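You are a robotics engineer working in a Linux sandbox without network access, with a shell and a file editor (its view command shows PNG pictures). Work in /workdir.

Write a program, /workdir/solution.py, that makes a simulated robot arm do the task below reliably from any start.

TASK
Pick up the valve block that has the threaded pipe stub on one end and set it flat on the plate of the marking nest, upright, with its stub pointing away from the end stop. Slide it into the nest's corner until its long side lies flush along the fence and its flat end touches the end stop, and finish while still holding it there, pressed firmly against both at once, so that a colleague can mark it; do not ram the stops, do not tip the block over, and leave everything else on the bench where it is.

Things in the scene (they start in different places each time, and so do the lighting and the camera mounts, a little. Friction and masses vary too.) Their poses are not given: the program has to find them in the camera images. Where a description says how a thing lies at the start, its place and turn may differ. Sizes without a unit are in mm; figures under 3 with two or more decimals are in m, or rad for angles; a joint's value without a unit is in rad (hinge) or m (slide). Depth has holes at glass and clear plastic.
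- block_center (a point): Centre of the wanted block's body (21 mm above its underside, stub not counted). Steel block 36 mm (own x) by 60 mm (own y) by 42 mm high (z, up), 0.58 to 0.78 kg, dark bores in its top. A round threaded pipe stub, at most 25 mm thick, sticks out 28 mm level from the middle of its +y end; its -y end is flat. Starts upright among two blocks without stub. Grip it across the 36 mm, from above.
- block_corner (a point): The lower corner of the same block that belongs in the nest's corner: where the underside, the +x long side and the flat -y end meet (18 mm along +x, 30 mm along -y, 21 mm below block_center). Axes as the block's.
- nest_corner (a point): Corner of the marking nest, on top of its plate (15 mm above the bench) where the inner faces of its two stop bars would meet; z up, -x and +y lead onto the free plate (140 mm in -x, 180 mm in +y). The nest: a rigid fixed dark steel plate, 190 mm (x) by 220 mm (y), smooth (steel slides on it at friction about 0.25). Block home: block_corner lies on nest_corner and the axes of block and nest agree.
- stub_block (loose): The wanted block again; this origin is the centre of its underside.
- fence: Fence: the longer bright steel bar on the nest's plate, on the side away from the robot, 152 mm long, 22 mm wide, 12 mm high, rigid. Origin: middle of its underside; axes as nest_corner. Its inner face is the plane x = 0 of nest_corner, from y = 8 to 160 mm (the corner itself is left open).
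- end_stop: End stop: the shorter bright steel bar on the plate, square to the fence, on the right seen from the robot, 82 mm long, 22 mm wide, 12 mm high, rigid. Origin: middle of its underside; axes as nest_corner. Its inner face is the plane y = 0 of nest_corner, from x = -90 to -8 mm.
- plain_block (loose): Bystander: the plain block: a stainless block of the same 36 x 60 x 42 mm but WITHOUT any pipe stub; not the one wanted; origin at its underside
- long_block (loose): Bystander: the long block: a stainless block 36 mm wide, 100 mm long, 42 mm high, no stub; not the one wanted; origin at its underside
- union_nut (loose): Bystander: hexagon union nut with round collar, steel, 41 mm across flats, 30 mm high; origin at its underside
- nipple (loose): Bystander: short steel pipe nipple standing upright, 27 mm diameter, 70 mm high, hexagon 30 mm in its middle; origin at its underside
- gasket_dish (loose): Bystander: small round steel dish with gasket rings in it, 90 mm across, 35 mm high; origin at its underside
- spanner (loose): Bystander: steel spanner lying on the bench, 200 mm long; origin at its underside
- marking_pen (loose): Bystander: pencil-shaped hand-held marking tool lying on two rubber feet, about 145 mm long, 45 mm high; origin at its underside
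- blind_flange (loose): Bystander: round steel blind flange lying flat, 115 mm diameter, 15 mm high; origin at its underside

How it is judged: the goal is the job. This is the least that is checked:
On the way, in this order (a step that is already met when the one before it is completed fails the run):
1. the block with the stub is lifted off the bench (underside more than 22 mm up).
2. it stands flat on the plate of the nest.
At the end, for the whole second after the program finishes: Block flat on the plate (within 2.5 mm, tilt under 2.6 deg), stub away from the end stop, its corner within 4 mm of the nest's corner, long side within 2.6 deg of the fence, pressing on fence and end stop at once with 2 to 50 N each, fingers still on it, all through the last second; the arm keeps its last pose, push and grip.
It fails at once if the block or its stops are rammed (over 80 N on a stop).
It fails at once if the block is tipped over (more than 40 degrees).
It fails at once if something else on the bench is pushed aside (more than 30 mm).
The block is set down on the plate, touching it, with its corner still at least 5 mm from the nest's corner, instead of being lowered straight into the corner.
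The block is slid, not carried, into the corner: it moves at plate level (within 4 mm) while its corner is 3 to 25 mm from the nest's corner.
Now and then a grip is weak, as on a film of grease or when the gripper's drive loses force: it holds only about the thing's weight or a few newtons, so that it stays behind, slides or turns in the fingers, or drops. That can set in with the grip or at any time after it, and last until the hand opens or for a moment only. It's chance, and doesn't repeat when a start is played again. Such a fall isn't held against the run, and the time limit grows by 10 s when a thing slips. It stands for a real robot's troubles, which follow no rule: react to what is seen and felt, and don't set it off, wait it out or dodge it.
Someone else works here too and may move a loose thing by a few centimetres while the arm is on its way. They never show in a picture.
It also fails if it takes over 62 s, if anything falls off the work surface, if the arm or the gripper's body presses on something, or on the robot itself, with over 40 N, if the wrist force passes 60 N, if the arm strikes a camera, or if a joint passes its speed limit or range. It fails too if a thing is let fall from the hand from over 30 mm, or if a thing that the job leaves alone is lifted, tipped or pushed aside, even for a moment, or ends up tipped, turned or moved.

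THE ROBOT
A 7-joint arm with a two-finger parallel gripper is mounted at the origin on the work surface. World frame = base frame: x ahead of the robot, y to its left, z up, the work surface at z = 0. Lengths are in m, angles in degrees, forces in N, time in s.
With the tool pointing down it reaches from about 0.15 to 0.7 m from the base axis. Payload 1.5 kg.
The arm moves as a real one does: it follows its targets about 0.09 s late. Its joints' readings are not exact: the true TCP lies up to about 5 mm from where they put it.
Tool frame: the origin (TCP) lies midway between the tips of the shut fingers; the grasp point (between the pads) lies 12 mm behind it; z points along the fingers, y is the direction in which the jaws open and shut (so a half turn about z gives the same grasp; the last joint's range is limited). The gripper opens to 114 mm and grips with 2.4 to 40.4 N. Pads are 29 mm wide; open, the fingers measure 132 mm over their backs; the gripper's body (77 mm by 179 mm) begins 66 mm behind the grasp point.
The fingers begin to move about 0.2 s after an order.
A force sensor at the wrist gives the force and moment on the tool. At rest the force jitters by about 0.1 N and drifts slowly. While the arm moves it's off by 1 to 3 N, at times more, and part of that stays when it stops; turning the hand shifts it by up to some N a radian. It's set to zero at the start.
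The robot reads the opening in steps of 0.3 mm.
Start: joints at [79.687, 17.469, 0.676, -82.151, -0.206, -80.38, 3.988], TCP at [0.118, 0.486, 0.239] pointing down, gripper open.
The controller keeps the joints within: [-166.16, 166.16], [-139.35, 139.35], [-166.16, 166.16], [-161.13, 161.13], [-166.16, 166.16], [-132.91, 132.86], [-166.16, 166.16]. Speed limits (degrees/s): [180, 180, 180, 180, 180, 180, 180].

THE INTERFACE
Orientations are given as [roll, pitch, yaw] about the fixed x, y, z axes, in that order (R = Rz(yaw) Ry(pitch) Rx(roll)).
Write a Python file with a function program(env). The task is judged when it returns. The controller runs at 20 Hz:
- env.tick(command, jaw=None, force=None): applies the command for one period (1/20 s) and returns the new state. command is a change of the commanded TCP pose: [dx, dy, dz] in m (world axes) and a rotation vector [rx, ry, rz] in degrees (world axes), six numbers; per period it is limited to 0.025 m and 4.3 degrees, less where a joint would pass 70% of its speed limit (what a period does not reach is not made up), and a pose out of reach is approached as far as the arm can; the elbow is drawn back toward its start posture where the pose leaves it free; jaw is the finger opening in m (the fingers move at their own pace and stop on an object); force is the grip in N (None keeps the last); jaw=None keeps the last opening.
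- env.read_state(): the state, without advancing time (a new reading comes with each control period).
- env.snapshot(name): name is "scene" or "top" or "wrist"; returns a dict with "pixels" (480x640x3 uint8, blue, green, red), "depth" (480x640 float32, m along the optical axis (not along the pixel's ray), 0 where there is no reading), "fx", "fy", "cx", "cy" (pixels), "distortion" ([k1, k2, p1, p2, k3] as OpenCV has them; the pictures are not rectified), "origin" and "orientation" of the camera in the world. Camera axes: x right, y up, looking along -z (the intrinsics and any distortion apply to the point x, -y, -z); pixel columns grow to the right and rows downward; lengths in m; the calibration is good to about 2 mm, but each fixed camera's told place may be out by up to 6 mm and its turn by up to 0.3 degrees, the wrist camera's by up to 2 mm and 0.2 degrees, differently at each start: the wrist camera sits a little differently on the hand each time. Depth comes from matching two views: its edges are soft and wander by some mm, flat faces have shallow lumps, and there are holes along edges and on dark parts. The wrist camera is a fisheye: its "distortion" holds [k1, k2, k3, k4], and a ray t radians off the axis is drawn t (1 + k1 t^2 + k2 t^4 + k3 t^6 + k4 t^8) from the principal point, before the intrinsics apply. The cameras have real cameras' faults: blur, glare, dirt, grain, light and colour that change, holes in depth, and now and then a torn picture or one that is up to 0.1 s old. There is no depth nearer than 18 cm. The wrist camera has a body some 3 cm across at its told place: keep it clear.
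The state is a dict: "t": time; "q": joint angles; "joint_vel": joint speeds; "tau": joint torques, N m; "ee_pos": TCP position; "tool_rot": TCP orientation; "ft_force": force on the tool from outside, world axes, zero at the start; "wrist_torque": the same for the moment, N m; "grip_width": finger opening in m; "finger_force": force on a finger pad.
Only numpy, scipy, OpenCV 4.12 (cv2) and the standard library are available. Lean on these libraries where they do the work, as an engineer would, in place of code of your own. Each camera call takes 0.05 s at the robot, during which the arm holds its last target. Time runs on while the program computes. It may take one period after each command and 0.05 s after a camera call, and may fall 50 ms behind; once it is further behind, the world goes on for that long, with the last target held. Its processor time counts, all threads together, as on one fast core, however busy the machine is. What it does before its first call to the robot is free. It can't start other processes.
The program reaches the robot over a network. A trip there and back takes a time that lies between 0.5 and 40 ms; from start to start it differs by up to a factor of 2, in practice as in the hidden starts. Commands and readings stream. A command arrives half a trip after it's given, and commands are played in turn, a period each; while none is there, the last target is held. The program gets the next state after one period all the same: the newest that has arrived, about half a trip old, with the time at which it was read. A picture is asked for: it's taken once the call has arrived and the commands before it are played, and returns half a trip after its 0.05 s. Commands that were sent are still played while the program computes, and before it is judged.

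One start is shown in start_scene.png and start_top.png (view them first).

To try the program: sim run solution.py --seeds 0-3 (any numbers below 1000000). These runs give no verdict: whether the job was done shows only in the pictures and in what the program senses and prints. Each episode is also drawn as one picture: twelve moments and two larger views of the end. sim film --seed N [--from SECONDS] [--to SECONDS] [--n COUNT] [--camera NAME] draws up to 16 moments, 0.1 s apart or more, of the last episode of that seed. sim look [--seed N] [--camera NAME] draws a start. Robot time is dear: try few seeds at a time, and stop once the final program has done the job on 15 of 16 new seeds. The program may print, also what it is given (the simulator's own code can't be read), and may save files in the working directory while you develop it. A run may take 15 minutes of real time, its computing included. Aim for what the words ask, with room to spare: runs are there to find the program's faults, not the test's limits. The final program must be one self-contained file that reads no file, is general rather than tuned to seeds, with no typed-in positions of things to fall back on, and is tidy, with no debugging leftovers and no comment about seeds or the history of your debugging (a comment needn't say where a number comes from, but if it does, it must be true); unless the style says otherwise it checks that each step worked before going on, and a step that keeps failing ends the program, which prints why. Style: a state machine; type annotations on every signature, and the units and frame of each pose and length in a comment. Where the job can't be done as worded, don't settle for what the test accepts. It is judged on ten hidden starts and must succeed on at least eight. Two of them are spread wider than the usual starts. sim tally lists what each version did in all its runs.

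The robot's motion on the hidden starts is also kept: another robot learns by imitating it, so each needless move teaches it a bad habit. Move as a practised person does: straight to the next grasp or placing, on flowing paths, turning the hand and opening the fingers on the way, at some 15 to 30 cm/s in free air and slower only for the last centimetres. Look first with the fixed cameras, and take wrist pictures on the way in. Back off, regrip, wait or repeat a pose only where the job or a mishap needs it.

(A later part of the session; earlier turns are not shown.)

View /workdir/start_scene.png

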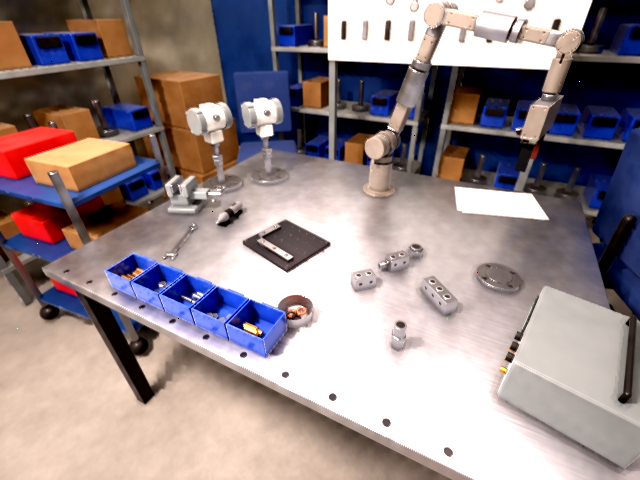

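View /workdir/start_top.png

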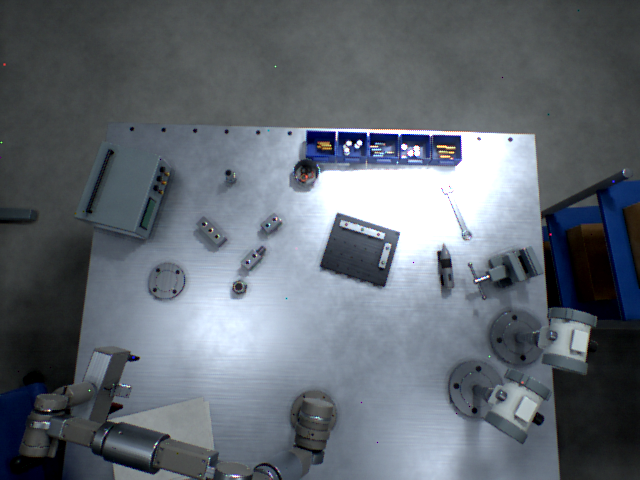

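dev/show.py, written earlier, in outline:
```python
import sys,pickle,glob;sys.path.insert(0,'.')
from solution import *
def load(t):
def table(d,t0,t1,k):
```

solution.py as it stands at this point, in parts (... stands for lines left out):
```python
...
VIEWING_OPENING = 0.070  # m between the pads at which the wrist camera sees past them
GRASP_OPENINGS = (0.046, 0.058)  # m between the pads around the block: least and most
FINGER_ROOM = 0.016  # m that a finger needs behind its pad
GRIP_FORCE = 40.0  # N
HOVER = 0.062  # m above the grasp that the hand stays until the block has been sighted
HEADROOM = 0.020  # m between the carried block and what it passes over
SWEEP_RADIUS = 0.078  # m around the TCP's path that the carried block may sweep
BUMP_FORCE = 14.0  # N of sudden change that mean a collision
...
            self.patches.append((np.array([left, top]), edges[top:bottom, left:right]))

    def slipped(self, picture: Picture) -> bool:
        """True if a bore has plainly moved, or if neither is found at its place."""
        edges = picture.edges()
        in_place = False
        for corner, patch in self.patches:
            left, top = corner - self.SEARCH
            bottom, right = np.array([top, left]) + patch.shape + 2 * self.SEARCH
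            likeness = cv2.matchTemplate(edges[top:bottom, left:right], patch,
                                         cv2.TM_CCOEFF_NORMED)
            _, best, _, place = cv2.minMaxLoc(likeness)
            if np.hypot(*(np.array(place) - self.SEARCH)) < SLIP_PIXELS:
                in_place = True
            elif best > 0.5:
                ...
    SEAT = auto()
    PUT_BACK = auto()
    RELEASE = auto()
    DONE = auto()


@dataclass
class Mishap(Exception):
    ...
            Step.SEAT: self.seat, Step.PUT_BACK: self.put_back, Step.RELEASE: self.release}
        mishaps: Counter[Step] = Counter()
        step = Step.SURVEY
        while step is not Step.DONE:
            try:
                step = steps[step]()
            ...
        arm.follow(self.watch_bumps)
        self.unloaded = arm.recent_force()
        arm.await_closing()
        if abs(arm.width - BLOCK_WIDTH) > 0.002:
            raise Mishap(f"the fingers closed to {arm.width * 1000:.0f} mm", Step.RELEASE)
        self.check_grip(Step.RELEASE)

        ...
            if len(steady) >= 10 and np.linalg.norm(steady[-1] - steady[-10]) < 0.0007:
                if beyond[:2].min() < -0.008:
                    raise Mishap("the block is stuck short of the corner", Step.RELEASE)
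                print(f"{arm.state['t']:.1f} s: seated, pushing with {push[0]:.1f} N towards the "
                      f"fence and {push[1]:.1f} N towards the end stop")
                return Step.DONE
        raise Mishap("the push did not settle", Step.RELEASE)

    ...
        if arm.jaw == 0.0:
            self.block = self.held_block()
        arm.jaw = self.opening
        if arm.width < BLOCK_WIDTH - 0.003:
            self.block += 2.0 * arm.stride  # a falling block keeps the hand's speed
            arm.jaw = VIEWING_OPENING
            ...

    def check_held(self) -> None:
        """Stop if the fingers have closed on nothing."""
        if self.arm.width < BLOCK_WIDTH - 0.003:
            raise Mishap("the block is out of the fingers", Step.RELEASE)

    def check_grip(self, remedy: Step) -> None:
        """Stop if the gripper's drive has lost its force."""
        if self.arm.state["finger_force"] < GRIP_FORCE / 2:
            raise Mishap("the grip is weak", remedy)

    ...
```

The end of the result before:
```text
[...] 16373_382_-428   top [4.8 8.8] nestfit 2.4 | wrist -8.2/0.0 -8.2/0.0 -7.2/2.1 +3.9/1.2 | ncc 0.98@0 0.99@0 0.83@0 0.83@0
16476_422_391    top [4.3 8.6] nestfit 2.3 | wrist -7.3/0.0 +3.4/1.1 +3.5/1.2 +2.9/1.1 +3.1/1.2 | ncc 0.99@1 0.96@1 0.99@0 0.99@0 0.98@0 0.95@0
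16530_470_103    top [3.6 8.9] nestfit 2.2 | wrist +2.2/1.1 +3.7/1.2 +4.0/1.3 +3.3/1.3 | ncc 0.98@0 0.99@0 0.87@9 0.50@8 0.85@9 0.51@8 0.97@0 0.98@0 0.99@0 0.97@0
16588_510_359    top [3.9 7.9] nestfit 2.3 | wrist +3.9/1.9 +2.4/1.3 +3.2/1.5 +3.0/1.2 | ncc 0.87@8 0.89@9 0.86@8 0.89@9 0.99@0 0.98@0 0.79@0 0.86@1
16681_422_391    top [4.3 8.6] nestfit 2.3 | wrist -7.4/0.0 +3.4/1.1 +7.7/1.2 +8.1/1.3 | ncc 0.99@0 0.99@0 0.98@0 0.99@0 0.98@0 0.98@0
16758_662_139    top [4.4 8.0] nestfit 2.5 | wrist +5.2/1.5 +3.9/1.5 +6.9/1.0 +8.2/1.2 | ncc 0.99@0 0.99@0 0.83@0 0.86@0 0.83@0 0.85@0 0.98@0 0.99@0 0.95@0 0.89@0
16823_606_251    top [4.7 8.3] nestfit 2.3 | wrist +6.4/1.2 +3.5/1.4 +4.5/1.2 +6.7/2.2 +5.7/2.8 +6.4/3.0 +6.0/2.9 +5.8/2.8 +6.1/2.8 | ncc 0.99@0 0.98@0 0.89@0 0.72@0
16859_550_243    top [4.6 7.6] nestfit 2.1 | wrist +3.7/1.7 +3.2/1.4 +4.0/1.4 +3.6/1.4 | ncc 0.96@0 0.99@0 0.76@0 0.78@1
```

```bash
cd /workdir; python3 dev/show.py 16758 8.8 12.4 3 | cut -c1-125; python3 - <<'E'
import sys;sys.path.insert(0,'dev')
from show import *
pics(load('16823'),'pics/b.png',range(6,14))
E
python3 dev/show.py 16859 3.1 4.4 1 | cut -c1-125;python3 dev/show.py 16758
```

View /workdir/pics/a.png

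View /workdir/pics/b.png

```text
8.83 approa v  2 [-71.8 191.7 113.7] [69.5 -0.6 -0.0] F [ 0.2  0.3 -0.4] off [ 2.8 -1.1  2.3] 70.0 0
8.98 approa v  8 [-70.8 196.8 115.5] [69.5 -2.3  0.3] F [ 0.5 -0.5  0.9] off [ 2.8 -1.0  2.3] 70.0 0
9.13 approa v  9 [-70.6 208.4 113.5] [69.7 -5.9  1.4] F [ 1.1 -0.7  0.4] off [ 2.8 -0.9  2.3] 70.0 0
9.28 approa v 11 [-68.9 223.6 109.7] [ 70.1 -10.2   2.4] F [ 1.2 -0.3 -0.8] off [ 2.9 -0.7  2.4] 70.0 0
9.43 approa v  6 [-69.9 237.7 106.3] [ 70.7 -13.4   3.5] F [ 0.4  1.0 -0.4] off [ 3.0 -0.4  2.5] 70.0 0
9.65 grasp  v  2 [-69.9 236.3 104.5] [ 70.5 -15.3   4.5] F [ 1.0 -0.4 -0.9] off [ 3.1 -0.3  2.5] 70.0 0
9.80 grasp  v  4 [-69.4 236.0 100.6] [ 70.6 -15.4   4.9] F [ 0.3 -0.0 -0.3] off [ 3.1 -0.1  2.4] 68.3 0
9.95 grasp  v 12 [-67.1 235.1  87.9] [ 70.9 -15.2   4.8] F [-0.4  0.4 -1.0] off [ 3.2 -0.1  2.4] 58.7 0
10.10 grasp  v 17 [-67.6 227.4  65.4] [ 71.0 -15.2   5.0] F [ 1.2  0.1 -1.3] off [3.3 0.0 2.3] 58.0 0
10.25 grasp  v 14 [-68.0 219.8  44.0] [ 70.9 -15.2   5.1] F [-1.1 -0.1 -1.3] off [3.4 0.0 2.3] 58.0 0
10.40 grasp  v  7 [-68.3 212.9  31.8] [ 70.7 -15.2   5.2] F [-0.0 -0.2 -1.5] off [ 3.4 -0.0  2.3] 58.0 0
10.55 grasp  v  1 [-68.8 213.3  29.0] [ 70.8 -15.2   5.2] F [ 0.5 -0.2 -0.9] off [ 3.4 -0.1  2.4] 51.8 0
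10.70 grasp  v  1 [-69.6 214.4  28.5] [ 70.9 -15.2   5.3] F [-0.6  0.5  1.8] off [ 3.4 -0.1  2.4] 35.7 31
10.91 carry  v  0 [-69.6 214.5  28.5] [ 71.0 -15.2   5.3] F [-0.1 -0.1  1.8] off [ 3.4 -0.1  2.4] 35.7 40
11.06 carry  v  0 [-69.6 214.5  28.5] [ 71.0 -15.2   5.3] F [ 0.8 -0.8 -0.6] off [ 3.4 -0.2  2.5] 35.7 40
11.21 carry  v  9 [-75.9 214.0  32.5] [ 70.8 -14.9   6.2] F [ -2.1   0.6 -10.6] off [ 3.3 -0.2  2.4] 35.7 40
11.36 carry  v 17 [-72.3 215.1  53.4] [ 71.1 -15.1   5.6] F [ 1.0 -1.0 -7.9] off [ 3.1 -0.2  2.2] 35.7 40
11.57 carry  v  5 [-67.7 207.1  75.6] [ 71.0 -14.4   4.9] F [ 1.2  0.7 -9.1] off [ 3.1 -0.2  2.2] 35.7 40
11.72 carry  v 18 [-64.6 191.6  82.5] [ 71.2 -12.6   4.4] F [ 0.9  0.6 -6.2] off [ 3.1 -0.2  2.1] 35.7 40
11.88 carry  v 25 [-55.8 157.5  85.2] [71.1 -9.8  3.3] F [ 0.0 -1.0 -8.0] off [ 3.3 -0.1  2.3] 35.7 40
12.03 carry  v 28 [-50.4 116.6  83.7] [70.9 -6.3  2.6] F [ 0.7 -0.8 -8.9] off [ 3.5 -0.0  2.5] 35.7 40
12.23 carry  v 23 [-39.9  64.5  89.2] [69.6 -3.5  0.9] F [ 1.6 -3.2 -7.0] off [ 3.4 -0.1  2.5] 35.7 40
12.38 set_do v  5 [-38.7  61.0  86.8] [70.4 -1.1  0.5] F [-0.0  1.0 -8.0] off [ 3.4 -0.1  2.5] 35.7 40
3.10 grasp  v  9 [-105.1  447.8   95.6] [15.0 -0.1 -0.3] F [ 1.9 -0.6  1.0] off [ 1.5 -0.8  3.3] 70.0 0
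3.15 grasp  v 12 [-106.4  450.2   90.2] [14.9 -0.1 -0.3] F [ 2.2 -1.7  0.7] off [ 1.6 -0.8  3.2] 68.3 0
3.20 grasp  v 15 [-109.2  453.1   83.8] [14.9 -0.1 -0.2] F [ 3.2 -0.8  2.2] off [ 1.9 -0.9  3.2] 63.8 0
3.25 grasp  v 17 [-112.1  456.8   76.5] [15.0 -0.1 -0.0] F [1.5 0.1 2.3] off [ 2.1 -0.9  3.1] 60.0 0
3.30 grasp  v 18 [-114.6  460.6   68.5] [15.1 -0.1 -0.0] F [ 1.5 -0.1  2.5] off [ 2.2 -1.0  3.1] 58.7 0
3.35 grasp  v 19 [-117.0  464.4   60.4] [15.2 -0.1 -0.0] F [2.3 0.7 0.9] off [ 2.3 -1.0  3.1] 58.3 0
3.40 grasp  v 18 [-119.1  467.7   52.2] [15.4  0.1  0.0] F [ 0.1  1.2 -0.4] off [ 2.3 -0.9  3.1] 58.0 0
3.45 grasp  v 15 [-118.9  467.6   44.6] [15.4 -0.1 -0.0] F [ 0.7 -0.8  0.1] off [ 2.2 -0.8  3.1] 58.0 0
3.50 grasp  v  3 [-118.7  467.6   43.2] [15.5 -0.2 -0.1] F [-1.8 -0.4 25.9] off [ 2.2 -0.7  3.1] 58.0 13
3.55 releas v  1 [-118.4  467.7   43.1] [15.4 -0.2 -0.0] F [-6.3 -3.4 35.5] off [ 2.2 -0.7  3.1] 58.0 18
3.60 releas v  4 [-116.8  468.4   43.1] [15.5 -0.2 -0.3] F [-6.6 -3.0 35.1] off [ 2.2 -0.7  3.1] 58.0 18
3.65 releas v  4 [-114.9  469.5   43.1] [16.0 -0.1 -0.6] F [-4.1 -1.8 31.1] off [ 2.2 -0.7  3.1] 58.0 16
3.70 releas v  1 [-114.4  469.8   43.2] [16.2 -0.2 -0.7] F [-2.5 -2.1 29.9] off [ 2.2 -0.7  3.1] 58.0 15
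3.75 releas v  0 [-114.6  469.7   43.2] [16.4 -0.2 -0.8] F [ 0.1 -1.5 25.8] off [ 2.2 -0.7  3.1] 58.0 13
3.80 releas v  2 [-115.8  469.3   43.3] [16.4 -0.4 -0.5] F [ 1.1 -2.5 18.9] off [ 2.2 -0.7  3.1] 58.0 10
3.85 releas v  3 [-116.9  468.7   43.3] [16.2 -0.4 -0.2] F [ 1.2 -2.0 14.8] off [ 2.2 -0.7  3.1] 58.0 8
3.90 releas v  0 [-117.1  468.5   43.4] [16.0 -0.3 -0.1] F [ 1.0 -0.5 13.1] off [ 2.2 -0.7  3.1] 58.0 7
3.95 releas v  0 [-117.2  468.6   43.5] [16.1 -0.5 -0.1] F [ 1.8 -1.3 13.3] off [ 2.2 -0.7  3.1] 58.0 7
4.00 releas v  0 [-117.2  468.5   43.4] [16.0 -0.5 -0.0] F [ 2.0 -0.6 13.0] off [ 2.2 -0.7  3.1] 58.0 7
4.05 releas v  0 [-117.2  468.6   43.5] [16.0 -0.5 -0.0] F [ 2.3 -0.8 11.5] off [ 2.2 -0.7  3.1] 58.0 6
4.10 releas v  0 [-117.2  468.6   43.6] [16.0 -0.5 -0.0] F [ 2.3 -0.5  8.3] off [ 2.2 -0.7  3.1] 58.0 4
4.15 releas v  0 [-117.2  468.6   43.8] [16.0 -0.5 -0.0] F [ 2.3 -0.8  3.1] off [ 2.2 -0.7  3.1] 58.0 2
4.20 releas v  4 [-118.9  468.2   44.2] [15.9 -0.5  0.3] F [ 2.1  0.5 -0.5] off [ 2.2 -0.7  3.1] 58.0 0
4.25 releas v  9 [-122.2  466.5   46.6] [15.9 -0.8  0.8] F [ 2.2  1.0 -0.7] off [ 2.2 -0.7  3.1] 58.0 0
4.30 releas v 11 [-123.0  466.5   52.0] [15.9 -0.9  0.9] F [ 0.5 -0.5 -0.1] off [ 2.2 -0.7  3.1] 58.0 0
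4.35 approa v 16 [-121.5  468.5   59.5] [15.9 -0.7  0.5] F [2.5 0.8 0.7] off [ 2.2 -0.7  3.1] 58.0 0
4.40 approa v 18 [-120.1  470.2   68.0] [15.9 -0.5  0.2] F [3.4 1.3 0.1] off [ 2.2 -0.7  3.0] 58.0 0
```

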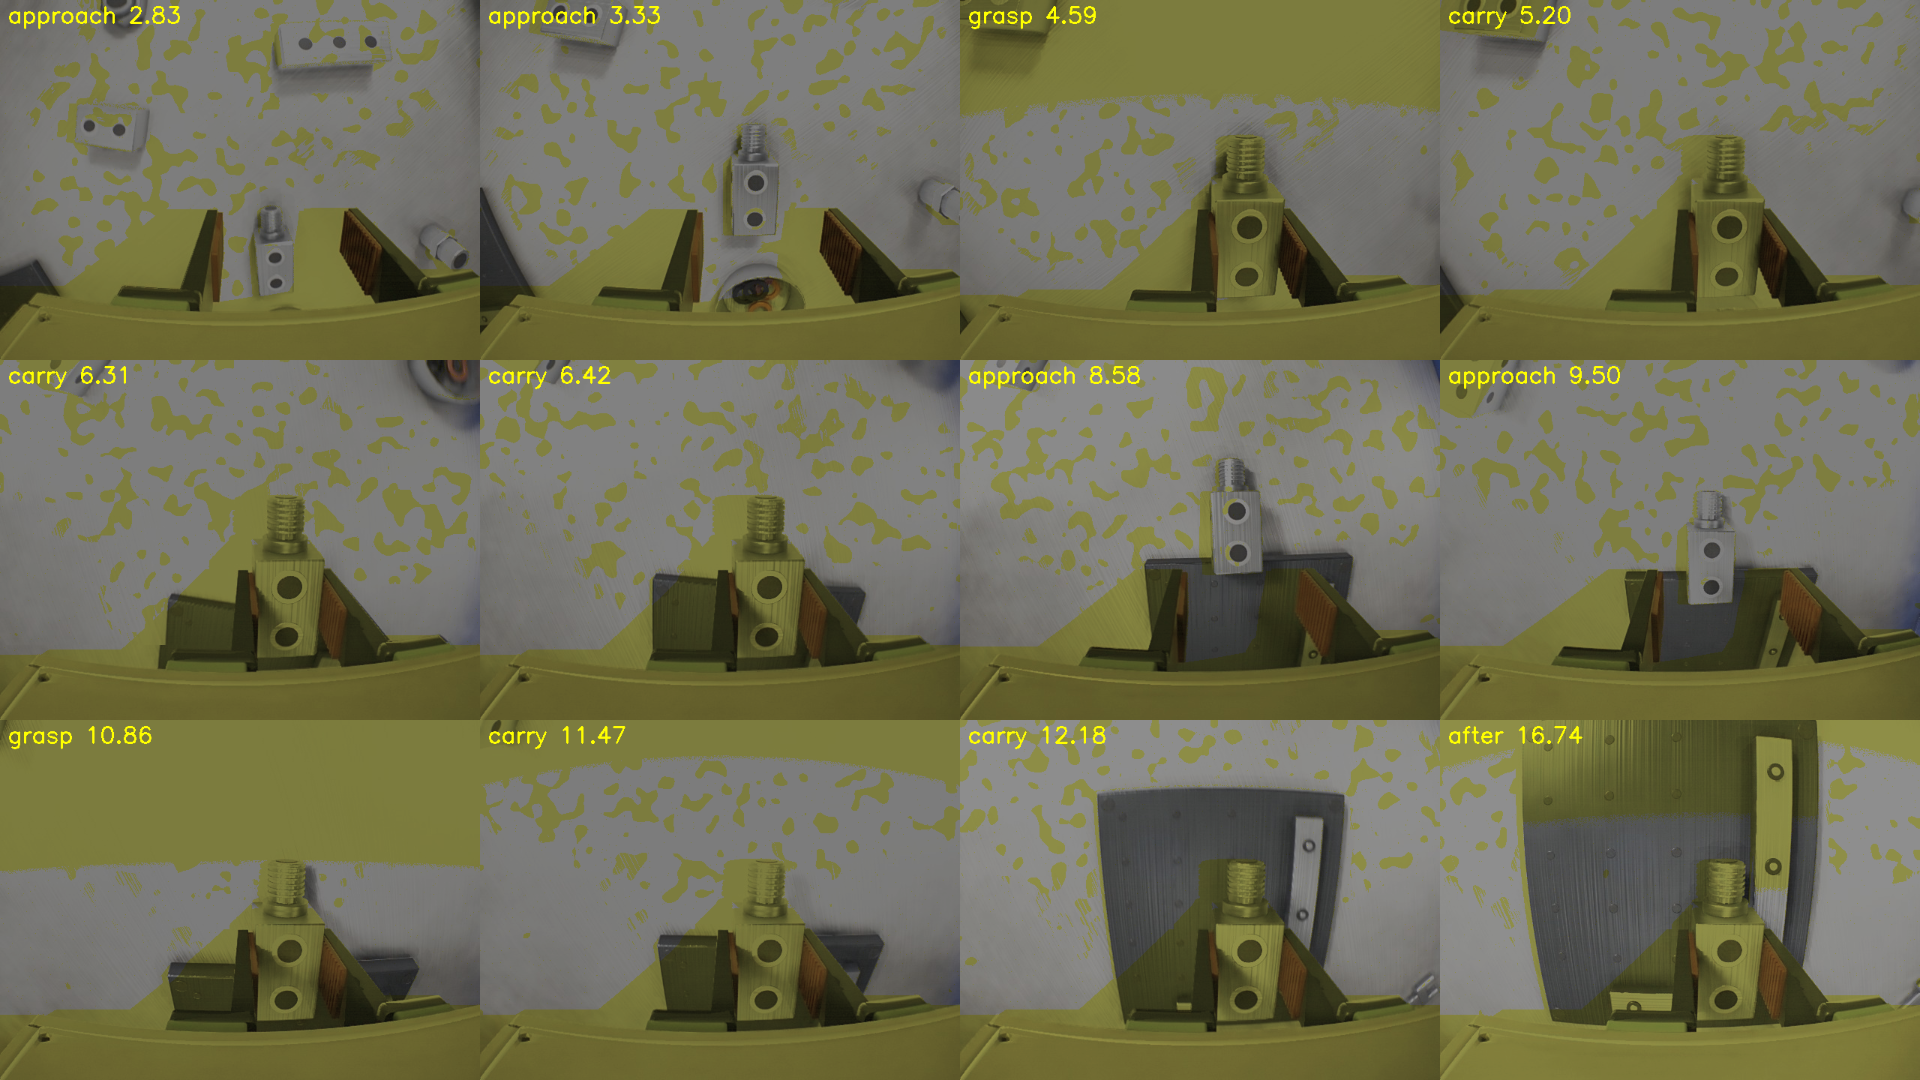

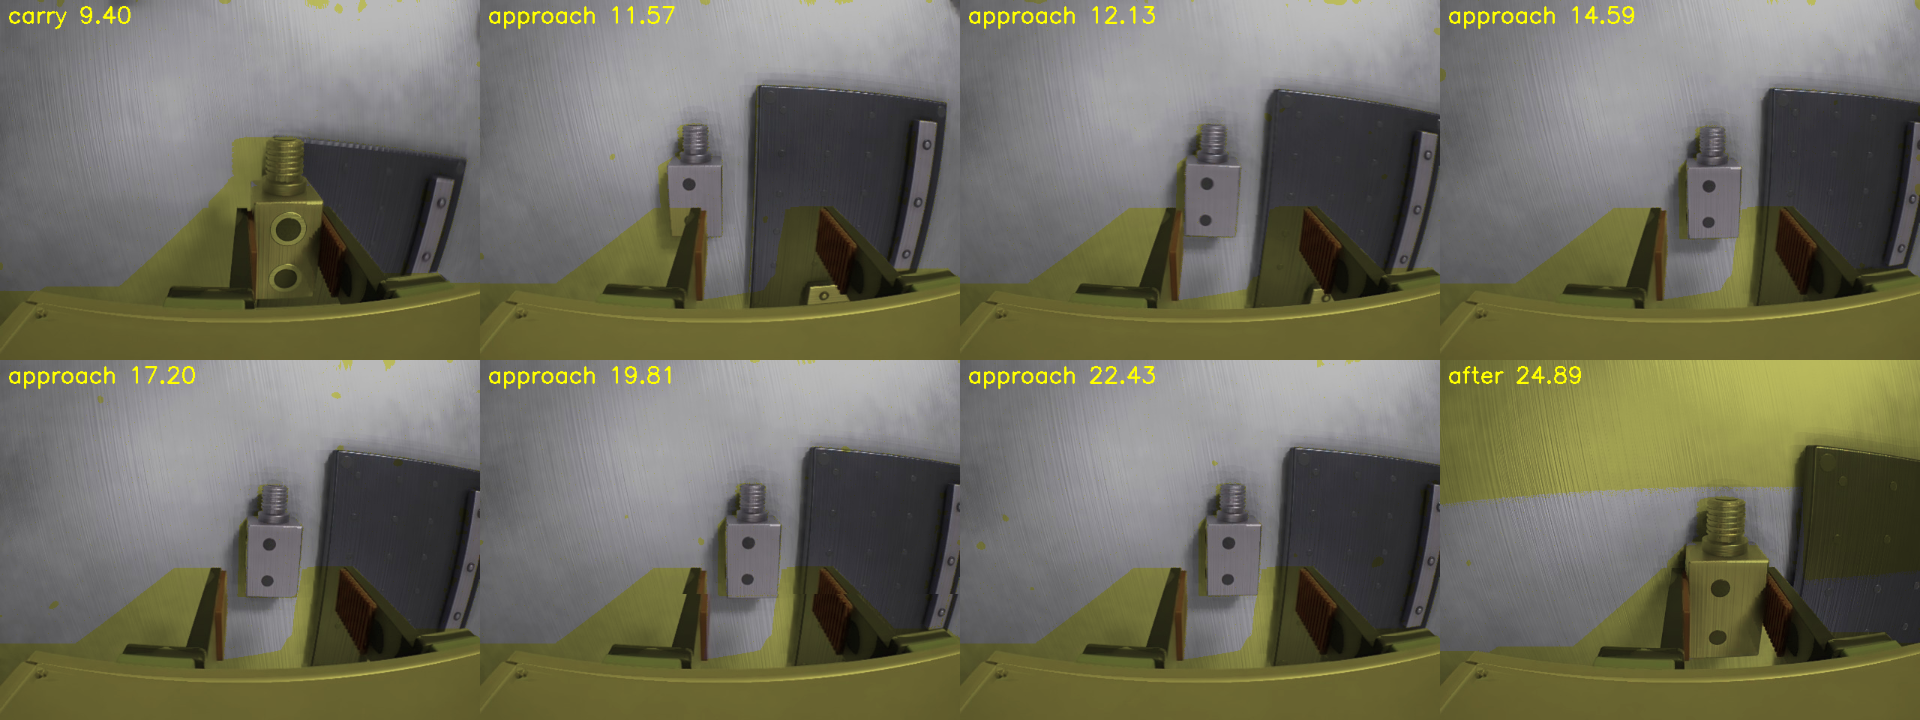

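```bash
cd /workdir; python3 - <<'E'
s=open('solution.py').read()
def rep(a,b,n=1):
    global s
    assert s.count(a)==n,(s.count(a),a)
    s=s.replace(a,b)
def between(a,b,new):
    global s
    i=s.index(a);j=s.index(b,i);s=s[:i]+new+s[j:]
rep("    DONE = auto()\n","    DONE = auto()\n    FAILED = auto()\n")
between("        while step is not Step.DONE:","    # Steps",'''        while step in steps:
            try:
                step = steps[step]()
            except Mishap as mishap:
                print(f"{self.arm.state['t']:.1f} s, {step.name}: {mishap.reason}")
                mishaps[step] += 1
                step = mishap.remedy if mishaps[step] <= MAX_MISHAPS else Step.FAILED
                if step is Step.FAILED:
                    print(f"Giving up: {mishap.reason}")

''')
rep('''        if abs(arm.width - BLOCK_WIDTH) > 0.002:
''','''        lies_low = self.block[Z] < self.standing_at(self.block)[Z] - 0.003  # m
        if lies_low and abs(arm.width - BLOCK_HEIGHT) < 0.001:  # m
            raise Mishap("the block has fallen on its side", Step.FAILED)
        if abs(arm.width - BLOCK_WIDTH) > 0.002:  # m
''')
rep('''        """True if a bore has plainly moved, or if neither is found at its place."""''','''        """True if a bore has plainly moved, or if neither is found at its place.

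        Only rows count: the pads allow no sideways slip, but a torn picture shifts sideways.
        """''')
rep('''            _, best, _, place = cv2.minMaxLoc(likeness)
            if np.hypot(*(np.array(place) - self.SEARCH)) < SLIP_PIXELS:''','''            _, best, _, (_, row) = cv2.minMaxLoc(likeness)
            if abs(row - self.SEARCH) < SLIP_PIXELS:''')
rep('''        if self.arm.state["finger_force"] < GRIP_FORCE / 2:''','''        forced_open = self.arm.width > BLOCK_WIDTH + WIDTH_TOLERANCE
        if forced_open or self.arm.state["finger_force"] < GRIP_FORCE / 2:''')
rep("> 0.002:  # m\n            raise Mishap(f\"the fingers closed","> WIDTH_TOLERANCE:\n            raise Mishap(f\"the fingers closed")
rep("BLOCK_WIDTH - 0.003:","BLOCK_WIDTH - WIDTH_TOLERANCE:",2)
rep("GRIP_FORCE = 40.0  # N\n","GRIP_FORCE = 40.0  # N\nWIDTH_TOLERANCE = 0.0025  # m by which the opening may differ from the held block's width\n")
between('''                print(f"{arm.state['t']:.1f} s: seated''',"                return Step.DONE",'''                print(f"{arm.state['t']:.1f} s: seated {np.hypot(*beyond[:2]) * 1000:.1f} mm from "
                      f"the corner as seen, {wrap(hand[YAW] - self.turn - self.nest[YAW]):.1f} deg "
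                      f"to the fence, pushing {push[0]:.1f} N on it and {push[1]:.1f} N on the stop")
''')
open('solution.py','w').write(s)
E
sed -n 150,900p solution.py
```

```text
    def __init__(self, shot: dict[str, Any], fisheye: bool) -> None:
        self.shot = shot
        self.lens = cv2.fisheye if fisheye else cv2
        self.intrinsics = np.array([[shot["fx"], 0.0, shot["cx"]],
                                    [0.0, shot["fy"], shot["cy"]], [0.0, 0.0, 1.0]])
        self.distortion = np.asarray(shot["distortion"], float)
        self.origin = np.asarray(shot["origin"], float)  # m, base frame
        self.rotation = (Rotation.from_euler("xyz", shot["orientation"], degrees=True)
                         * Rotation.from_euler("x", np.pi))  # OpenCV's camera axes to the base's

    def cloud(self, stride: int) -> tuple[Array, float]:
        """Depth points (m, world frame, levelled on the bench) and the bench's told z (m)."""
        depth = self.shot["depth"][::stride, ::stride]
        rows, columns = np.nonzero(depth)
        if len(rows) < 1000:
            return np.empty((0, 3)), 0.0
        pixels = np.column_stack([columns, rows])[:, None] * float(stride)
        rays = self.lens.undistortPoints(pixels, self.intrinsics, self.distortion)[:, 0]
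        rays = np.column_stack([rays, np.ones(len(rays))])
        points = self.rotation.apply(rays * depth[rows, columns, None])  # m from the camera

        low = points[np.abs(points[:, Z] + self.origin[Z]) < 0.03][::7]
        if len(low) < 100:
            return np.empty((0, 3)), 0.0
        plane = fit_plane(low, np.percentile(low[:, Z], 15), (0.007, 0.005, 0.004))
        points = Rotation.from_rotvec([-plane[1], plane[0], 0.0]).apply(points)
        return points + [*self.origin[:2], -plane[2]], float(self.origin[Z] + plane[2])

    def project(self, points: Array) -> Array:
        """The pixels (column, row) of points given in m in the base frame."""
        local = self.rotation.apply(points - self.origin, inverse=True)
        return self.lens.projectPoints(local[:, None], np.zeros(3), np.zeros(3),
                                       self.intrinsics, self.distortion)[0][:, 0]

    def edges(self) -> Array:
        """Edge strength per pixel, evened out so that it changes little with the light."""
        grey = cv2.cvtColor(self.shot["pixels"], cv2.COLOR_BGR2GRAY).astype(np.float32)
        grey = cv2.GaussianBlur(np.log(grey + 10.0), (0, 0), 1.3)
        return np.sqrt(cv2.magnitude(cv2.Sobel(grey, -1, 1, 0), cv2.Sobel(grey, -1, 0, 1)))


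def fit_plane(points: Array, height: float, tolerances: Iterable[float]) -> Array:
    """Slope in x, slope in y and z at the origin (m) of the face lying at about `height` (m)."""
    terms = np.column_stack([points[:, :2], np.ones(len(points))])
    plane = np.array([0.0, 0.0, height])
    for tolerance in tolerances:
        near = np.abs(terms @ plane - points[:, Z]) < tolerance
        plane = np.linalg.lstsq(terms[near], points[near, Z], rcond=None)[0]
    return plane


class Template:
    """Finds a thing in a height map by a few patches of known height that count equally."""

    UNSEEN_MISFIT = 0.010  # m that a cell without depth counts as

    def __init__(self, patches: list[tuple[list[Box], float]], cell: float,
                 yaws: Iterable[float]) -> None:
        """`patches` pairs boxes (m, the thing's frame) with a height (m); `cell` is in m."""
        self.cell = cell
        radius = max(np.hypot(max(-b[0], b[1]), max(-b[2], b[3]))
                     for boxes, _ in patches for b in boxes)
        self.margin = int(np.ceil(radius / cell))
        size = 2 * self.margin + 1
        grid = (np.indices((size, size, 1)).reshape(3, -1).T - [self.margin, self.margin, 0]) * cell
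        self.kernels: dict[float, Array] = {}
        for yaw in yaws:
            local = to_local(flat_pose(0.0, 0.0, 0.0, yaw), grid)
            kernels = np.zeros((3, size * size))
            for boxes, height in patches:
                weight = sum(expit(inset(local, box) * 8.0 / cell) for box in boxes)
                kernels += np.outer([1.0, height, height ** 2], weight / weight.sum())
            self.kernels[yaw] = (kernels / len(patches)).reshape(3, size, size).astype(np.float32)

    def match(self, points: Array, area: Box) -> tuple[Array, float]:
        """The best pose with its origin in `area` (m, world frame) and its misfit (m, rms)."""
        corner = np.array(area[::2]) - self.margin * self.cell
        shape = np.ceil((np.array(area[1::2]) - corner) / self.cell).astype(int) + self.margin + 1
        cells = np.rint((points[:, :2] - corner) / self.cell).astype(int)
        inside = ((cells >= 0) & (cells < shape)).all(axis=1)
        index = np.ravel_multi_index(cells[inside].T, shape)
        count, total = (
            cv2.GaussianBlur(np.bincount(index, weights, shape.prod()).reshape(shape)
                             .astype(np.float32), (3, 3), 0.5)
            for weights in (None, np.clip(points[inside, Z], 0.0, 0.06)))
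        seen = (count > 0.1).astype(np.float32)
        height = seen * total / np.maximum(count, 0.1)
        maps = (height ** 2 + (1.0 - seen) * self.UNSEEN_MISFIT ** 2, -2.0 * height, seen)

        costs = np.array([sum(cv2.matchTemplate(image, kernel, cv2.TM_CCORR)
                              for image, kernel in zip(maps, kernels))
                          for kernels in self.kernels.values()])
        turn, row, column = np.unravel_index(costs.argmin(), costs.shape)
        pose = flat_pose(area[0] + row * self.cell, area[2] + column * self.cell, 0.0,
                         list(self.kernels)[turn])
        return pose, float(np.sqrt(max(costs.min(), 0.0)))


BLOCK_TEMPLATE = Template(
    [([(-0.013, 0.013, -0.025, 0.0)], BLOCK_HEIGHT),
     ([(-0.013, 0.013, 0.0, 0.025)], BLOCK_HEIGHT),
     ([STUB_CORE], STUB_HEIGHT - 0.003),
     ([(-0.024, -0.016, 0.038, 0.058), (0.016, 0.024, 0.038, 0.058)], 0.002),
     ([(-0.032, -0.024, -0.030, 0.030), (0.024, 0.032, -0.030, 0.030)], 0.002),
     ([(-0.018, 0.018, -0.044, -0.036)], 0.002)],
    cell=0.004, yaws=range(0, 360, 12))

NEST_TEMPLATE = Template(
    [([(-0.135, -0.010, 0.010, 0.170)], PLATE_HEIGHT),
     ([FENCE, END_STOP], PLATE_HEIGHT + 0.8 * BAR_HEIGHT),
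     ([(-0.140, -0.130, -0.035, 0.175), (-0.140, 0.040, 0.165, 0.175)], PLATE_HEIGHT),
     ([(-0.160, -0.150, -0.040, 0.180), (0.050, 0.060, -0.040, 0.180),
       (-0.145, 0.045, -0.055, -0.045), (-0.145, 0.045, 0.185, 0.195)], 0.0)],
    cell=0.008, yaws=range(-60, 61, 5))


def fit_outline(points: Array, pose: Array, relief: Callable[[Array, float], Array],
                softnesses: Iterable[float]) -> tuple[Array, float]:
    """Shift and turn `pose` in its own plane until `relief` fits; gives the misfit (m) too.

    The points' x and y are in m in the pose's own frame; their z is the height (m) to be fitted.
    """
    unit = np.array([0.001, 0.001, 0.01])  # m, m and rad per unit of a parameter

    def misfit(change: Array, softness: float) -> Array:
        dx, dy, turn = change * unit
        moved = (points[:, :2] - [dx, dy]) @ np.array([[np.cos(turn), -np.sin(turn)],
                                                       [np.sin(turn), np.cos(turn)]])
        return np.concatenate([(relief(moved, softness) - points[:, Z]) * 1000.0, change * 0.3])

    change, residuals = np.zeros(3), np.zeros(1)
    for softness in softnesses:
        fit = least_squares(misfit, change, args=(softness,), loss="soft_l1", f_scale=3.0,
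                            x_scale=5.0, ftol=1e-4, max_nfev=10)
        change, residuals = fit.x, fit.fun
    dx, dy, turn = change * unit
    fitted = np.concatenate([to_world(pose, np.array([dx, dy, 0.0])), pose[YAW:]])
    fitted[YAW] += np.degrees(turn)
    return fitted, float(np.abs(residuals).mean()) / 1000.0


def fit_nest(points: Array, guess: Array, softness: float) -> Optional[Array]:
    """The nest's pose near `guess` from points (m, world frame) with edges this soft (m)."""
    local = to_local(guess, points)
    rims = np.abs([inset(local, box) for box in (PLATE, FENCE, END_STOP)]).min(axis=0)
    local = local[(rims < 0.012) & (local[:, Z] < PLATE_HEIGHT + BAR_HEIGHT + 0.006)]
    if len(local) < 400:
        return None
    nest, misfit = fit_outline(local[::1 + len(local) // 2500], guess, nest_relief,
                               (0.003, softness))
    return nest if misfit < 0.004 else None


def fit_block(points: Array, guess: Array) -> Optional[Array]:
    """The block's pose near `guess` from wrist points (m, world frame), if its stub shows."""
    def upper_relief(local: Array, softness: float) -> Array:
        return np.maximum(block_relief(local, softness), BLOCK_HEIGHT / 2)

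    local = to_local(guess, points)
    top = local[inset(local, TOP_CORE) > 0]
    if len(top) < 30:
        return None
    plane = fit_plane(top, np.median(top[:, Z]), (0.015, 0.004, 0.002))
    block = guess + [0.0, 0.0, plane[2], 0.0, 0.0, 0.0]
    if np.hypot(*plane[:2]) > np.tan(np.radians(4.0)):
        normal = attitude(guess).apply([-plane[0], -plane[1], 1.0])
        block[TILT] = np.degrees([-np.arcsin(normal[Y] / np.linalg.norm(normal)),
                                  np.arctan2(normal[X], normal[Z])])

    local = to_local(block, points)
    local = local[inset(local, BLOCK_WINDOW) > 0]
    local[:, Z] = np.maximum(local[:, Z] + BLOCK_HEIGHT, BLOCK_HEIGHT / 2)
    block, misfit = fit_outline(local, block, upper_relief, (0.002, 0.0007))

    local = to_local(block, points)
    stub = local[inset(local, STUB_CORE) > 0, Z] + BLOCK_HEIGHT
    has_stub = len(stub) >= 8 and abs(np.median(stub) - STUB_HEIGHT) < 0.006
    return block if has_stub and misfit < 0.004 else None


class SlipWatch:
    """Tells from wrist pictures whether the block still sits in the hand as it was gripped."""

    SEARCH = 24  # pixels around each bore

    def __init__(self, picture: Picture, block: Array) -> None:
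        """`block` is its pose in the picture, in the base frame."""
        edges = picture.edges()
        self.patches: list[tuple[Array, Array]] = []
        for y in (-BORE_SPACING / 2, BORE_SPACING / 2):
            square = np.array([[dx, y + dy, 0.0]
                               for dx in (-0.012, 0.012) for dy in (-0.012, 0.012)])
            pixels = picture.project(to_world(block, square))
            (left, top), (right, bottom) = pixels.min(0).astype(int), pixels.max(0).astype(int)
            self.patches.append((np.array([left, top]), edges[top:bottom, left:right]))

    def slipped(self, picture: Picture) -> bool:
        """True if a bore has plainly moved, or if neither is found at its place.

        Only rows count: the pads allow no sideways slip, but a torn picture shifts sideways.
        """
        edges = picture.edges()
        in_place = False
        for corner, patch in self.patches:
            left, top = corner - self.SEARCH
            bottom, right = np.array([top, left]) + patch.shape + 2 * self.SEARCH
            likeness = cv2.matchTemplate(edges[top:bottom, left:right], patch,
                                         cv2.TM_CCOEFF_NORMED)
            _, best, _, (_, row) = cv2.minMaxLoc(likeness)
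            if abs(row - self.SEARCH) < SLIP_PIXELS:
                in_place = True
            elif best > 0.5:
                return True
        return not in_place


# ---------------------------------------------------------------------------------------------
# Moving


def ticks_for(change: Array) -> int:
    """How many ticks a smooth stroke takes over this change of pose (m, degrees)."""
    way = np.abs(change)
    way[[X, Y]] = np.hypot(way[X], way[Y])
    cruise = (way / TOP_SPEED).max() / PERIOD
    return max(4, round(cruise + RAMP_TICKS if cruise > RAMP_TICKS
                        else 2.0 * np.sqrt(cruise * RAMP_TICKS)))


class Arm:
    """Plays overlapping smooth strokes on the robot and keeps its latest readings."""

    def __init__(self, env: Any) -> None:
        self.env = env
        self.state: dict[str, Any] = env.read_state()
        self.bench_z = 0.0  # m, the bench's height in the arm's own readings
        self.jaw: Optional[float] = None  # m, the ordered opening
        self.target = self._reading(0.0)  # the commanded pose, base frame
        self.stride = np.zeros(6)  # the target's latest change (m, degrees)
        self.plan = np.zeros((0, 6))  # changes of the target (m, degrees) for the coming ticks
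        self.offset = np.zeros(6)  # reading minus target (m, degrees) while the arm is free
        self.tracking: deque[tuple[Array, Array]] = deque(maxlen=80)  # the same, and the speed
        self.forces = deque([self.force], maxlen=16)

    def _reading(self, near_yaw: float) -> Array:
        """The hand's pose in the base frame, its yaw within half a turn of `near_yaw`."""
        tool = Rotation.from_euler("xyz", self.state["tool_rot"], degrees=True)
        angles = (tool * Rotation.from_euler("x", np.pi)).as_euler("zxy", degrees=True)
        angles[0] = near_yaw + wrap(angles[0] - near_yaw)
        return np.concatenate([self.state["ee_pos"], angles])

    @property
    def pose(self) -> Array:
        """The hand's measured pose, world frame."""
        return self._reading(self.target[YAW]) - flat_pose(0.0, 0.0, self.bench_z, 0.0)

    @property
    def destination(self) -> Array:
        """The pose (world frame) in which the planned strokes will leave the hand."""
        return (self.target + self.plan.sum(axis=0) + self.offset
                - flat_pose(0.0, 0.0, self.bench_z, 0.0))

    @property
    def force(self) -> Array:
        """The force on the hand (N, world axes)."""
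        return np.asarray(self.state["ft_force"])

    @property
    def width(self) -> float:
        """The measured opening (m)."""
        return self.state["grip_width"]

    def recent_force(self) -> Array:
        """The force (N, world axes) as it was up to a moment ago."""
        return np.median(list(self.forces)[-10:-2] or self.forces, axis=0)

    def last_joint_at(self, pose: Array) -> float:
        """About the angle (degrees) of the last joint with the hand at `pose`."""
        here = self.pose
        swing = np.degrees(np.arctan2(pose[Y], pose[X]) - np.arctan2(here[Y], here[X]))
        return self.state["q"][-1] + wrap(swing) - (pose[YAW] - here[YAW])

    def steer(self, goal: Array, axes: list[int], at_least: int = 0, delay: int = 0) -> int:
        """Add a stroke that ends these axes at `goal`; returns the ticks until it is over."""
        change = np.zeros(6)
        change[axes] = (goal - self.destination)[axes]
        ticks = max(ticks_for(change), at_least)
        shares = tukey(ticks + 2, min(1.0, 2.0 * RAMP_TICKS / ticks))[1:-1]
        self.plan = np.pad(self.plan, ((0, max(0, delay + ticks - len(self.plan))), (0, 0)))
        self.plan[delay:delay + ticks] += np.outer(shares / shares.sum(), change)
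        return delay + ticks

    def brake(self) -> None:
        """Drop the plan and come to rest smoothly."""
        self.plan = np.outer([0.75, 0.5, 0.25], self.stride)

    def tick(self, extra: Optional[Array] = None) -> None:
< truncated lines 298-451 >
...e_grasp(self.hover)
            error = np.abs(hover - arm.destination)
            if np.hypot(error[X], error[Y]) < 0.012 and error[YAW:].max() < 10.0:
                arm.steer(hover, LATERAL, at_least=6)
                return Step.GRASP
            arm.steer(self.choose_grasp(HOVER + 0.015), ALL_AXES, at_least=6)
        raise Mishap("the block's place will not settle", Step.SEARCH)

    def search(self) -> Step:
        """Rise for a wider view of the bench."""
        arm = self.arm
        arm.steer(flat_pose(0.0, 0.0, 0.19, 0.0), [Z, *TILT])
        arm.follow(self.watch_bumps, leave=2)
        if self.sight_block(radius=0.20) or self.sight_block(radius=0.20):
            return Step.APPROACH
        self.ruled_out.append(self.block[:2])
        raise Mishap("no block with a stub in the wrist camera's view", Step.SURVEY)

    def grasp(self) -> Step:
        """Go down around the block and close the fingers on it."""
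        arm = self.arm
        arm.jaw = self.opening = self.finger_room()
        arm.steer(self.hand_pose(self.block), ALL_AXES)
        arm.follow(self.watch_bumps, leave=4)
        arm.jaw = 0.0
        arm.follow(self.watch_bumps)
        self.unloaded = arm.recent_force()
        arm.await_closing()
        lies_low = self.block[Z] < self.standing_at(self.block)[Z] - 0.003  # m
        if lies_low and abs(arm.width - BLOCK_HEIGHT) < 0.001:  # m
            raise Mishap("the block has fallen on its side", Step.FAILED)
        if abs(arm.width - BLOCK_WIDTH) > WIDTH_TOLERANCE:
            raise Mishap(f"the fingers closed to {arm.width * 1000:.0f} mm", Step.RELEASE)
        self.check_grip(Step.RELEASE)

        self.grip = to_local(self.block, arm.pose[:3]) * [0.0, 1.0, 1.0]
        self.block = self.held_block()
        self.slip_watch = SlipWatch(Picture(self.env.snapshot("wrist"), fisheye=True),
                                    self.block + flat_pose(0.0, 0.0, arm.bench_z, 0.0))
        return Step.SEAT if self.ready_to_slide() else Step.CARRY

    def carry(self) -> Step:
        """Lift the block and take it over its landing place, turning it on the way."""
        arm = self.arm
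        landing = self.landing_pose(arm.pose[YAW])
        above = landing.copy()
        above[Z] = self.clear_height(arm.pose, landing) + BLOCK_HEIGHT + self.grip[Z]
        lift = arm.steer(above, [Z])
        arm.steer(above, LATERAL, delay=max(0, lift - 9))
        arm.follow(self.watch_load, leave=len(arm.plan) - lift + 5)
        self.check_grip(Step.PUT_BACK)
        if self.slipped(arm.look()):
            raise Mishap("the block slipped while it was lifted", Step.PUT_BACK)

        arm.follow(self.watch_load, leave=7)
        picture = arm.look()
        if not (self.sight_nest(picture, 0.012) or self.sight_nest(arm.look(), 0.020)):
            print("The wrist camera does not confirm the nest; going by the top camera and by feel")
        arm.steer(self.landing_pose(arm.pose[YAW]), LATERAL, at_least=6)
        self.block = self.carried_block(arm.destination)
        if self.slipped(picture):
            self.check_held()
            raise Mishap("the block slipped on the way", Step.PUT_BACK)
        return Step.SET_DOWN

    def set_down(self) -> Step:
        """Lower the block until it is felt to stand on the plate."""
        arm = self.arm
        standing = self.landing_pose(arm.pose[YAW])[Z]
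        if not self.lower_to_touch(standing, gap=0.007, speed=0.016):
            raise Mishap("the block did not touch the plate", Step.RELEASE)
        if arm.pose[Z] > standing + 0.003:
            raise Mishap("the block touched down too high", Step.RELEASE)
        return Step.SEAT

    def seat(self) -> Step:
        """Slide the block into the corner under force control and press it against both stops.

        The wrist gives way under the push, so the hand is steered back upright meanwhile.
        """
        arm = self.arm
        self.has_landed = True
        inward = attitude(self.nest).apply(np.diag([1.0, -1.0, -1.0]))  # rows: world axes
        hand = arm.pose
        arm.steer(hand + flat_pose(0.0, 0.0, 0.0, wrap(self.nest[YAW] + self.turn - hand[YAW])),
                  [YAW], at_least=8)
        leeway = 0.003  # m that the hand may go beyond the seat before the grip is looked at
        steady: list[Array] = []  # m, world frame: the TCP at each tick of a good push
        for tick in range(160):
            push = inward @ (self.unloaded - arm.force)
            speed = np.clip(PRESS_GAIN * (PRESS - push), -PRESS_SPEED, PRESS_SPEED)
            speed[:2] *= min(1.0, (tick + 1) / 4)
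            arm.tick(np.concatenate([speed @ inward * PERIOD, [0.0],
                                     -UPRIGHT_GAIN * arm.pose[TILT]]))
            hand = arm.pose
            self.check_held()
            self.check_grip(Step.RELEASE)
            beyond = self.corner_in_nest(self.held_block()) * [1.0, -1.0, -1.0]
            if beyond.max() > leeway:
                if leeway > 0.012 or self.slipped(arm.look()):
                    raise Mishap("the fingers slid on the block", Step.RELEASE)
                leeway += 0.002

            if (np.abs(push - PRESS) > PRESS_TOLERANCE).any() or np.abs(hand[TILT]).max() > 0.4:
                continue
            steady.append(hand[:3])
            if len(steady) >= 10 and np.linalg.norm(steady[-1] - steady[-10]) < 0.0007:
                if beyond[:2].min() < -0.008:
                    raise Mishap("the block is stuck short of the corner", Step.RELEASE)
                print(f"{arm.state['t']:.1f} s: seated {np.hypot(*beyond[:2]) * 1000:.1f} mm from "
                      f"the corner as seen, {wrap(hand[YAW] - self.turn - self.nest[YAW]):.1f} deg "
                      f"to the fence, pushing {push[0]:.1f} N on it and {push[1]:.1f} N on the stop")
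                return Step.DONE
        raise Mishap("the push did not settle", Step.RELEASE)

    def put_back(self) -> Step:
        """Lower a block that hangs loosely to where it came from or to its landing place."""
        arm = self.arm
        arm.brake()
        place = self.hand_pose(self.block)
        place[YAW] = arm.pose[YAW] + wrap(place[YAW] - arm.pose[YAW])
        arm.steer(place, LATERAL)
        arm.follow(self.check_held, leave=6)
        self.lower_to_touch(self.standing_at(self.block)[Z] + self.grip[Z], gap=0.026, speed=0.045)
        return Step.RELEASE

    def release(self) -> Step:
        """Take the load off the arm, open the hand and rise, so as to look and grip afresh."""
        arm = self.arm
        if arm.jaw == 0.0:
            self.block = self.held_block()
        arm.jaw = self.opening
        if arm.width < BLOCK_WIDTH - WIDTH_TOLERANCE:
            self.block += 2.0 * arm.stride  # a falling block keeps the hand's speed
            arm.jaw = VIEWING_OPENING
            arm.brake()
        else:
            arm.plan = arm.plan[:0]
            arm.steer(arm.pose, ALL_AXES)
            while len(arm.plan):
                arm.tick()
            arm.await_opening(GRASP_OPENINGS[0] - 0.002)
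        self.block = self.standing_at(self.block)
        self.grip = GRIP
        self.hover, self.doubt = HOVER + 0.03, 0.10
        arm.steer(self.hand_pose(self.block, self.hover), [Z])
        while len(arm.plan) > 10:
            arm.tick()
        return Step.APPROACH

    # Looking

    def sight_block(self, radius: float) -> bool:
        """Measure the block with the wrist camera, within `radius` (m) of where it was."""
        points, bench_z = self.arm.look().cloud(stride=3)
        x, y = self.block[:2]
        near = points[np.abs(points[:, :2] - [x, y]).max(axis=1) < radius + 0.07]
        guess, misfit = BLOCK_TEMPLATE.match(self.above_support(near),
                                             (x - radius, x + radius, y - radius, y + radius))
        near = near[np.linalg.norm(near[:, :2] - guess[:2], axis=1) < 0.08]
        block = fit_block(near, self.standing_at(guess)) if misfit < 0.011 else None
        if block is None:
            return False
        self.block, self.arm.bench_z = block, bench_z
        self.note_obstacles(points)
        return True

    def sight_nest(self, picture: Picture, most: float) -> bool:
        """Correct the nest's pose, by up to `most` (m), from a wrist picture taken above it."""
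        points, bench_z = picture.cloud(stride=4)
        nest = fit_nest(points, self.nest, softness=0.001)
        if nest is None or np.linalg.norm((nest - self.nest)[:2]) > most:
            return False
        self.nest, self.arm.bench_z = nest, bench_z
        return True

    def slipped(self, picture: Picture) -> bool:
        """Whether this wrist picture, and a second one, show the block moved in the hand."""
        return self.slip_watch.slipped(picture) and self.slip_watch.slipped(self.arm.look())

    def note_obstacles(self, points: Array) -> None:
        """Remember those points (m, world frame) that the fingers or the block could run into."""
        points = points[(points[:, Z] > 0.022) & (points[:, Z] < 0.15)]
        others = inset(to_local(self.block, points), BLOCK_WINDOW) < 0
        self.obstacles = np.vstack([self.obstacles, points[others]])

    def above_support(self, points: Array) -> Array:
        """The points (m, world frame) with z counted from the nest where they lie over it."""
        lowered = points.copy()
        lowered[:, Z] -= nest_relief(to_local(self.nest, points), 0.001)
        return lowered

    # Feeling

    def watch_bumps(self) -> None:
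        """Stop if the empty hand hits something."""
        if np.linalg.norm(self.arm.force - self.arm.recent_force()) > BUMP_FORCE:
            raise Mishap("the hand hit something", Step.RELEASE)

    def watch_load(self) -> None:
        """Stop if the carried block is lost or hits something."""
        self.check_held()
        if np.linalg.norm(self.arm.force - self.arm.recent_force()) > BUMP_FORCE:
            raise Mishap("the block hit something", Step.PUT_BACK)

    def check_held(self) -> None:
        """Stop if the fingers have closed on nothing."""
        if self.arm.width < BLOCK_WIDTH - WIDTH_TOLERANCE:
            raise Mishap("the block is out of the fingers", Step.RELEASE)

    def check_grip(self, remedy: Step) -> None:
        """Stop if the gripper's drive has lost its force."""
        forced_open = self.arm.width > BLOCK_WIDTH + WIDTH_TOLERANCE
        if forced_open or self.arm.state["finger_force"] < GRIP_FORCE / 2:
            raise Mishap("the grip is weak", remedy)

    def lower_to_touch(self, standing: float, gap: float, speed: float) -> bool:
        """Lower the block until it is felt to touch; False if it never does.

        `standing` is the TCP's world z (m) at which it should; the last `gap` (m) above that is
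        covered at `speed` (m/s).
        """
        arm = self.arm
        hanging = np.median(arm.forces, axis=0)[Z]
        arm.steer(flat_pose(0.0, 0.0, standing + gap, 0.0), [Z])
        for _ in range(100):
            arm.tick(flat_pose(0.0, 0.0, -speed * PERIOD, 0.0) if len(arm.plan) <= 4 else None)
            self.check_held()
            height = arm.pose[Z] - standing
            relief = (arm.forces[-1][Z] + arm.forces[-2][Z]) / 2 - hanging
            if relief > (TOUCH_FORCE if height < gap else BUMP_FORCE):
                self.unloaded = arm.recent_force() + [0.0, 0.0, BLOCK_WEIGHT]
                return True
            if height < -0.006:
                break
        return False

    # Planning

    def standing_at(self, pose: Array) -> Array:
        """The pose of the block if it stood upright at this pose's x, y and yaw."""
        on_plate = inset(to_local(self.nest, pose[None, :3]), PLATE)[0] > 0
        return flat_pose(pose[X], pose[Y], BLOCK_HEIGHT + on_plate * PLATE_HEIGHT, pose[YAW])

    def hand_pose(self, block: Array, height: float = 0.0) -> Array:
        """The hand's pose for holding the block at `block`, or `height` (m) above that."""
        position = to_world(block, self.grip + [0.0, 0.0, height])
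        return np.concatenate([position, [block[YAW] + self.turn], block[TILT]])

    def carried_block(self, hand: Array) -> Array:
        """The block's pose while the hand holds it at `hand`."""
        block = hand - flat_pose(0.0, 0.0, 0.0, self.turn)
        block[:3] = to_world(block, -self.grip)
        return block

    def held_block(self) -> Array:
        """The pose of the block in the hand now."""
        return self.carried_block(self.arm.pose)

    def corner_in_nest(self, block: Array) -> Array:
        """The block's corner (m, nest axes) from the nest's corner on the plate."""
        return to_local(self.nest, to_world(block, BLOCK_CORNER)) - [0.0, 0.0, PLATE_HEIGHT]

    def landing_pose(self, from_yaw: float) -> Array:
        """The hand's pose at set-down, reached from `from_yaw` by the shortest turn it can make."""
        centre = np.array([*SET_DOWN_CORNER, PLATE_HEIGHT]) - BLOCK_CORNER
        pose = self.hand_pose(flat_pose(*to_world(self.nest, centre), self.nest[YAW]))
        pose[YAW] = from_yaw + wrap(pose[YAW] - from_yaw)
        joint = self.arm.last_joint_at(pose)
        if abs(joint) > 180.0:
            pose[YAW] += np.copysign(360.0, joint)
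        return pose

    def choose_grasp(self, height: float) -> Array:
        """Pick the way round that ends the job soonest; returns the pose `height` (m) above it."""
        here = self.arm.destination
        nearest = here[YAW] + wrap(2.0 * (self.block[YAW] + 90.0 - here[YAW])) / 2.0
        costs = {}
        for yaw in (nearest, nearest - 180.0, nearest + 180.0):
            self.turn = yaw - self.block[YAW]
            hover, landing = self.hand_pose(self.block, height), self.landing_pose(yaw)
            overreach = sum(max(0.0, abs(self.arm.last_joint_at(pose)) - LAST_JOINT_RANGE)
                            for pose in (hover, landing))
            turning = abs(yaw - here[YAW]) + abs(landing[YAW] - yaw)
            costs[self.turn] = (ticks_for(hover - here) + ticks_for(landing - hover)
                                + 0.1 * turning + 10.0 * overreach)
        self.turn = min(costs, key=costs.get)
        return self.hand_pose(self.block, height)

    def finger_room(self) -> float:
        """The opening (m) at which the fingers pass between the block and its neighbours."""
        local = to_local(self.block, self.obstacles) - GRIP
        in_line = (np.abs(local[:, Y]) < 0.022) & (local[:, Z] > -0.002)
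        beside = np.sort(np.abs(local[in_line, X]))[5:]  # the nearest few may be stray readings
        return float(np.clip(2.0 * (beside.min(initial=1.0) - FINGER_ROOM), *GRASP_OPENINGS))

    def clear_height(self, start: Array, end: Array) -> float:
        """The world z (m) at which the block's underside clears everything between two poses.

        It is never less than what another block needs, wherever that may have been moved.
        """
```

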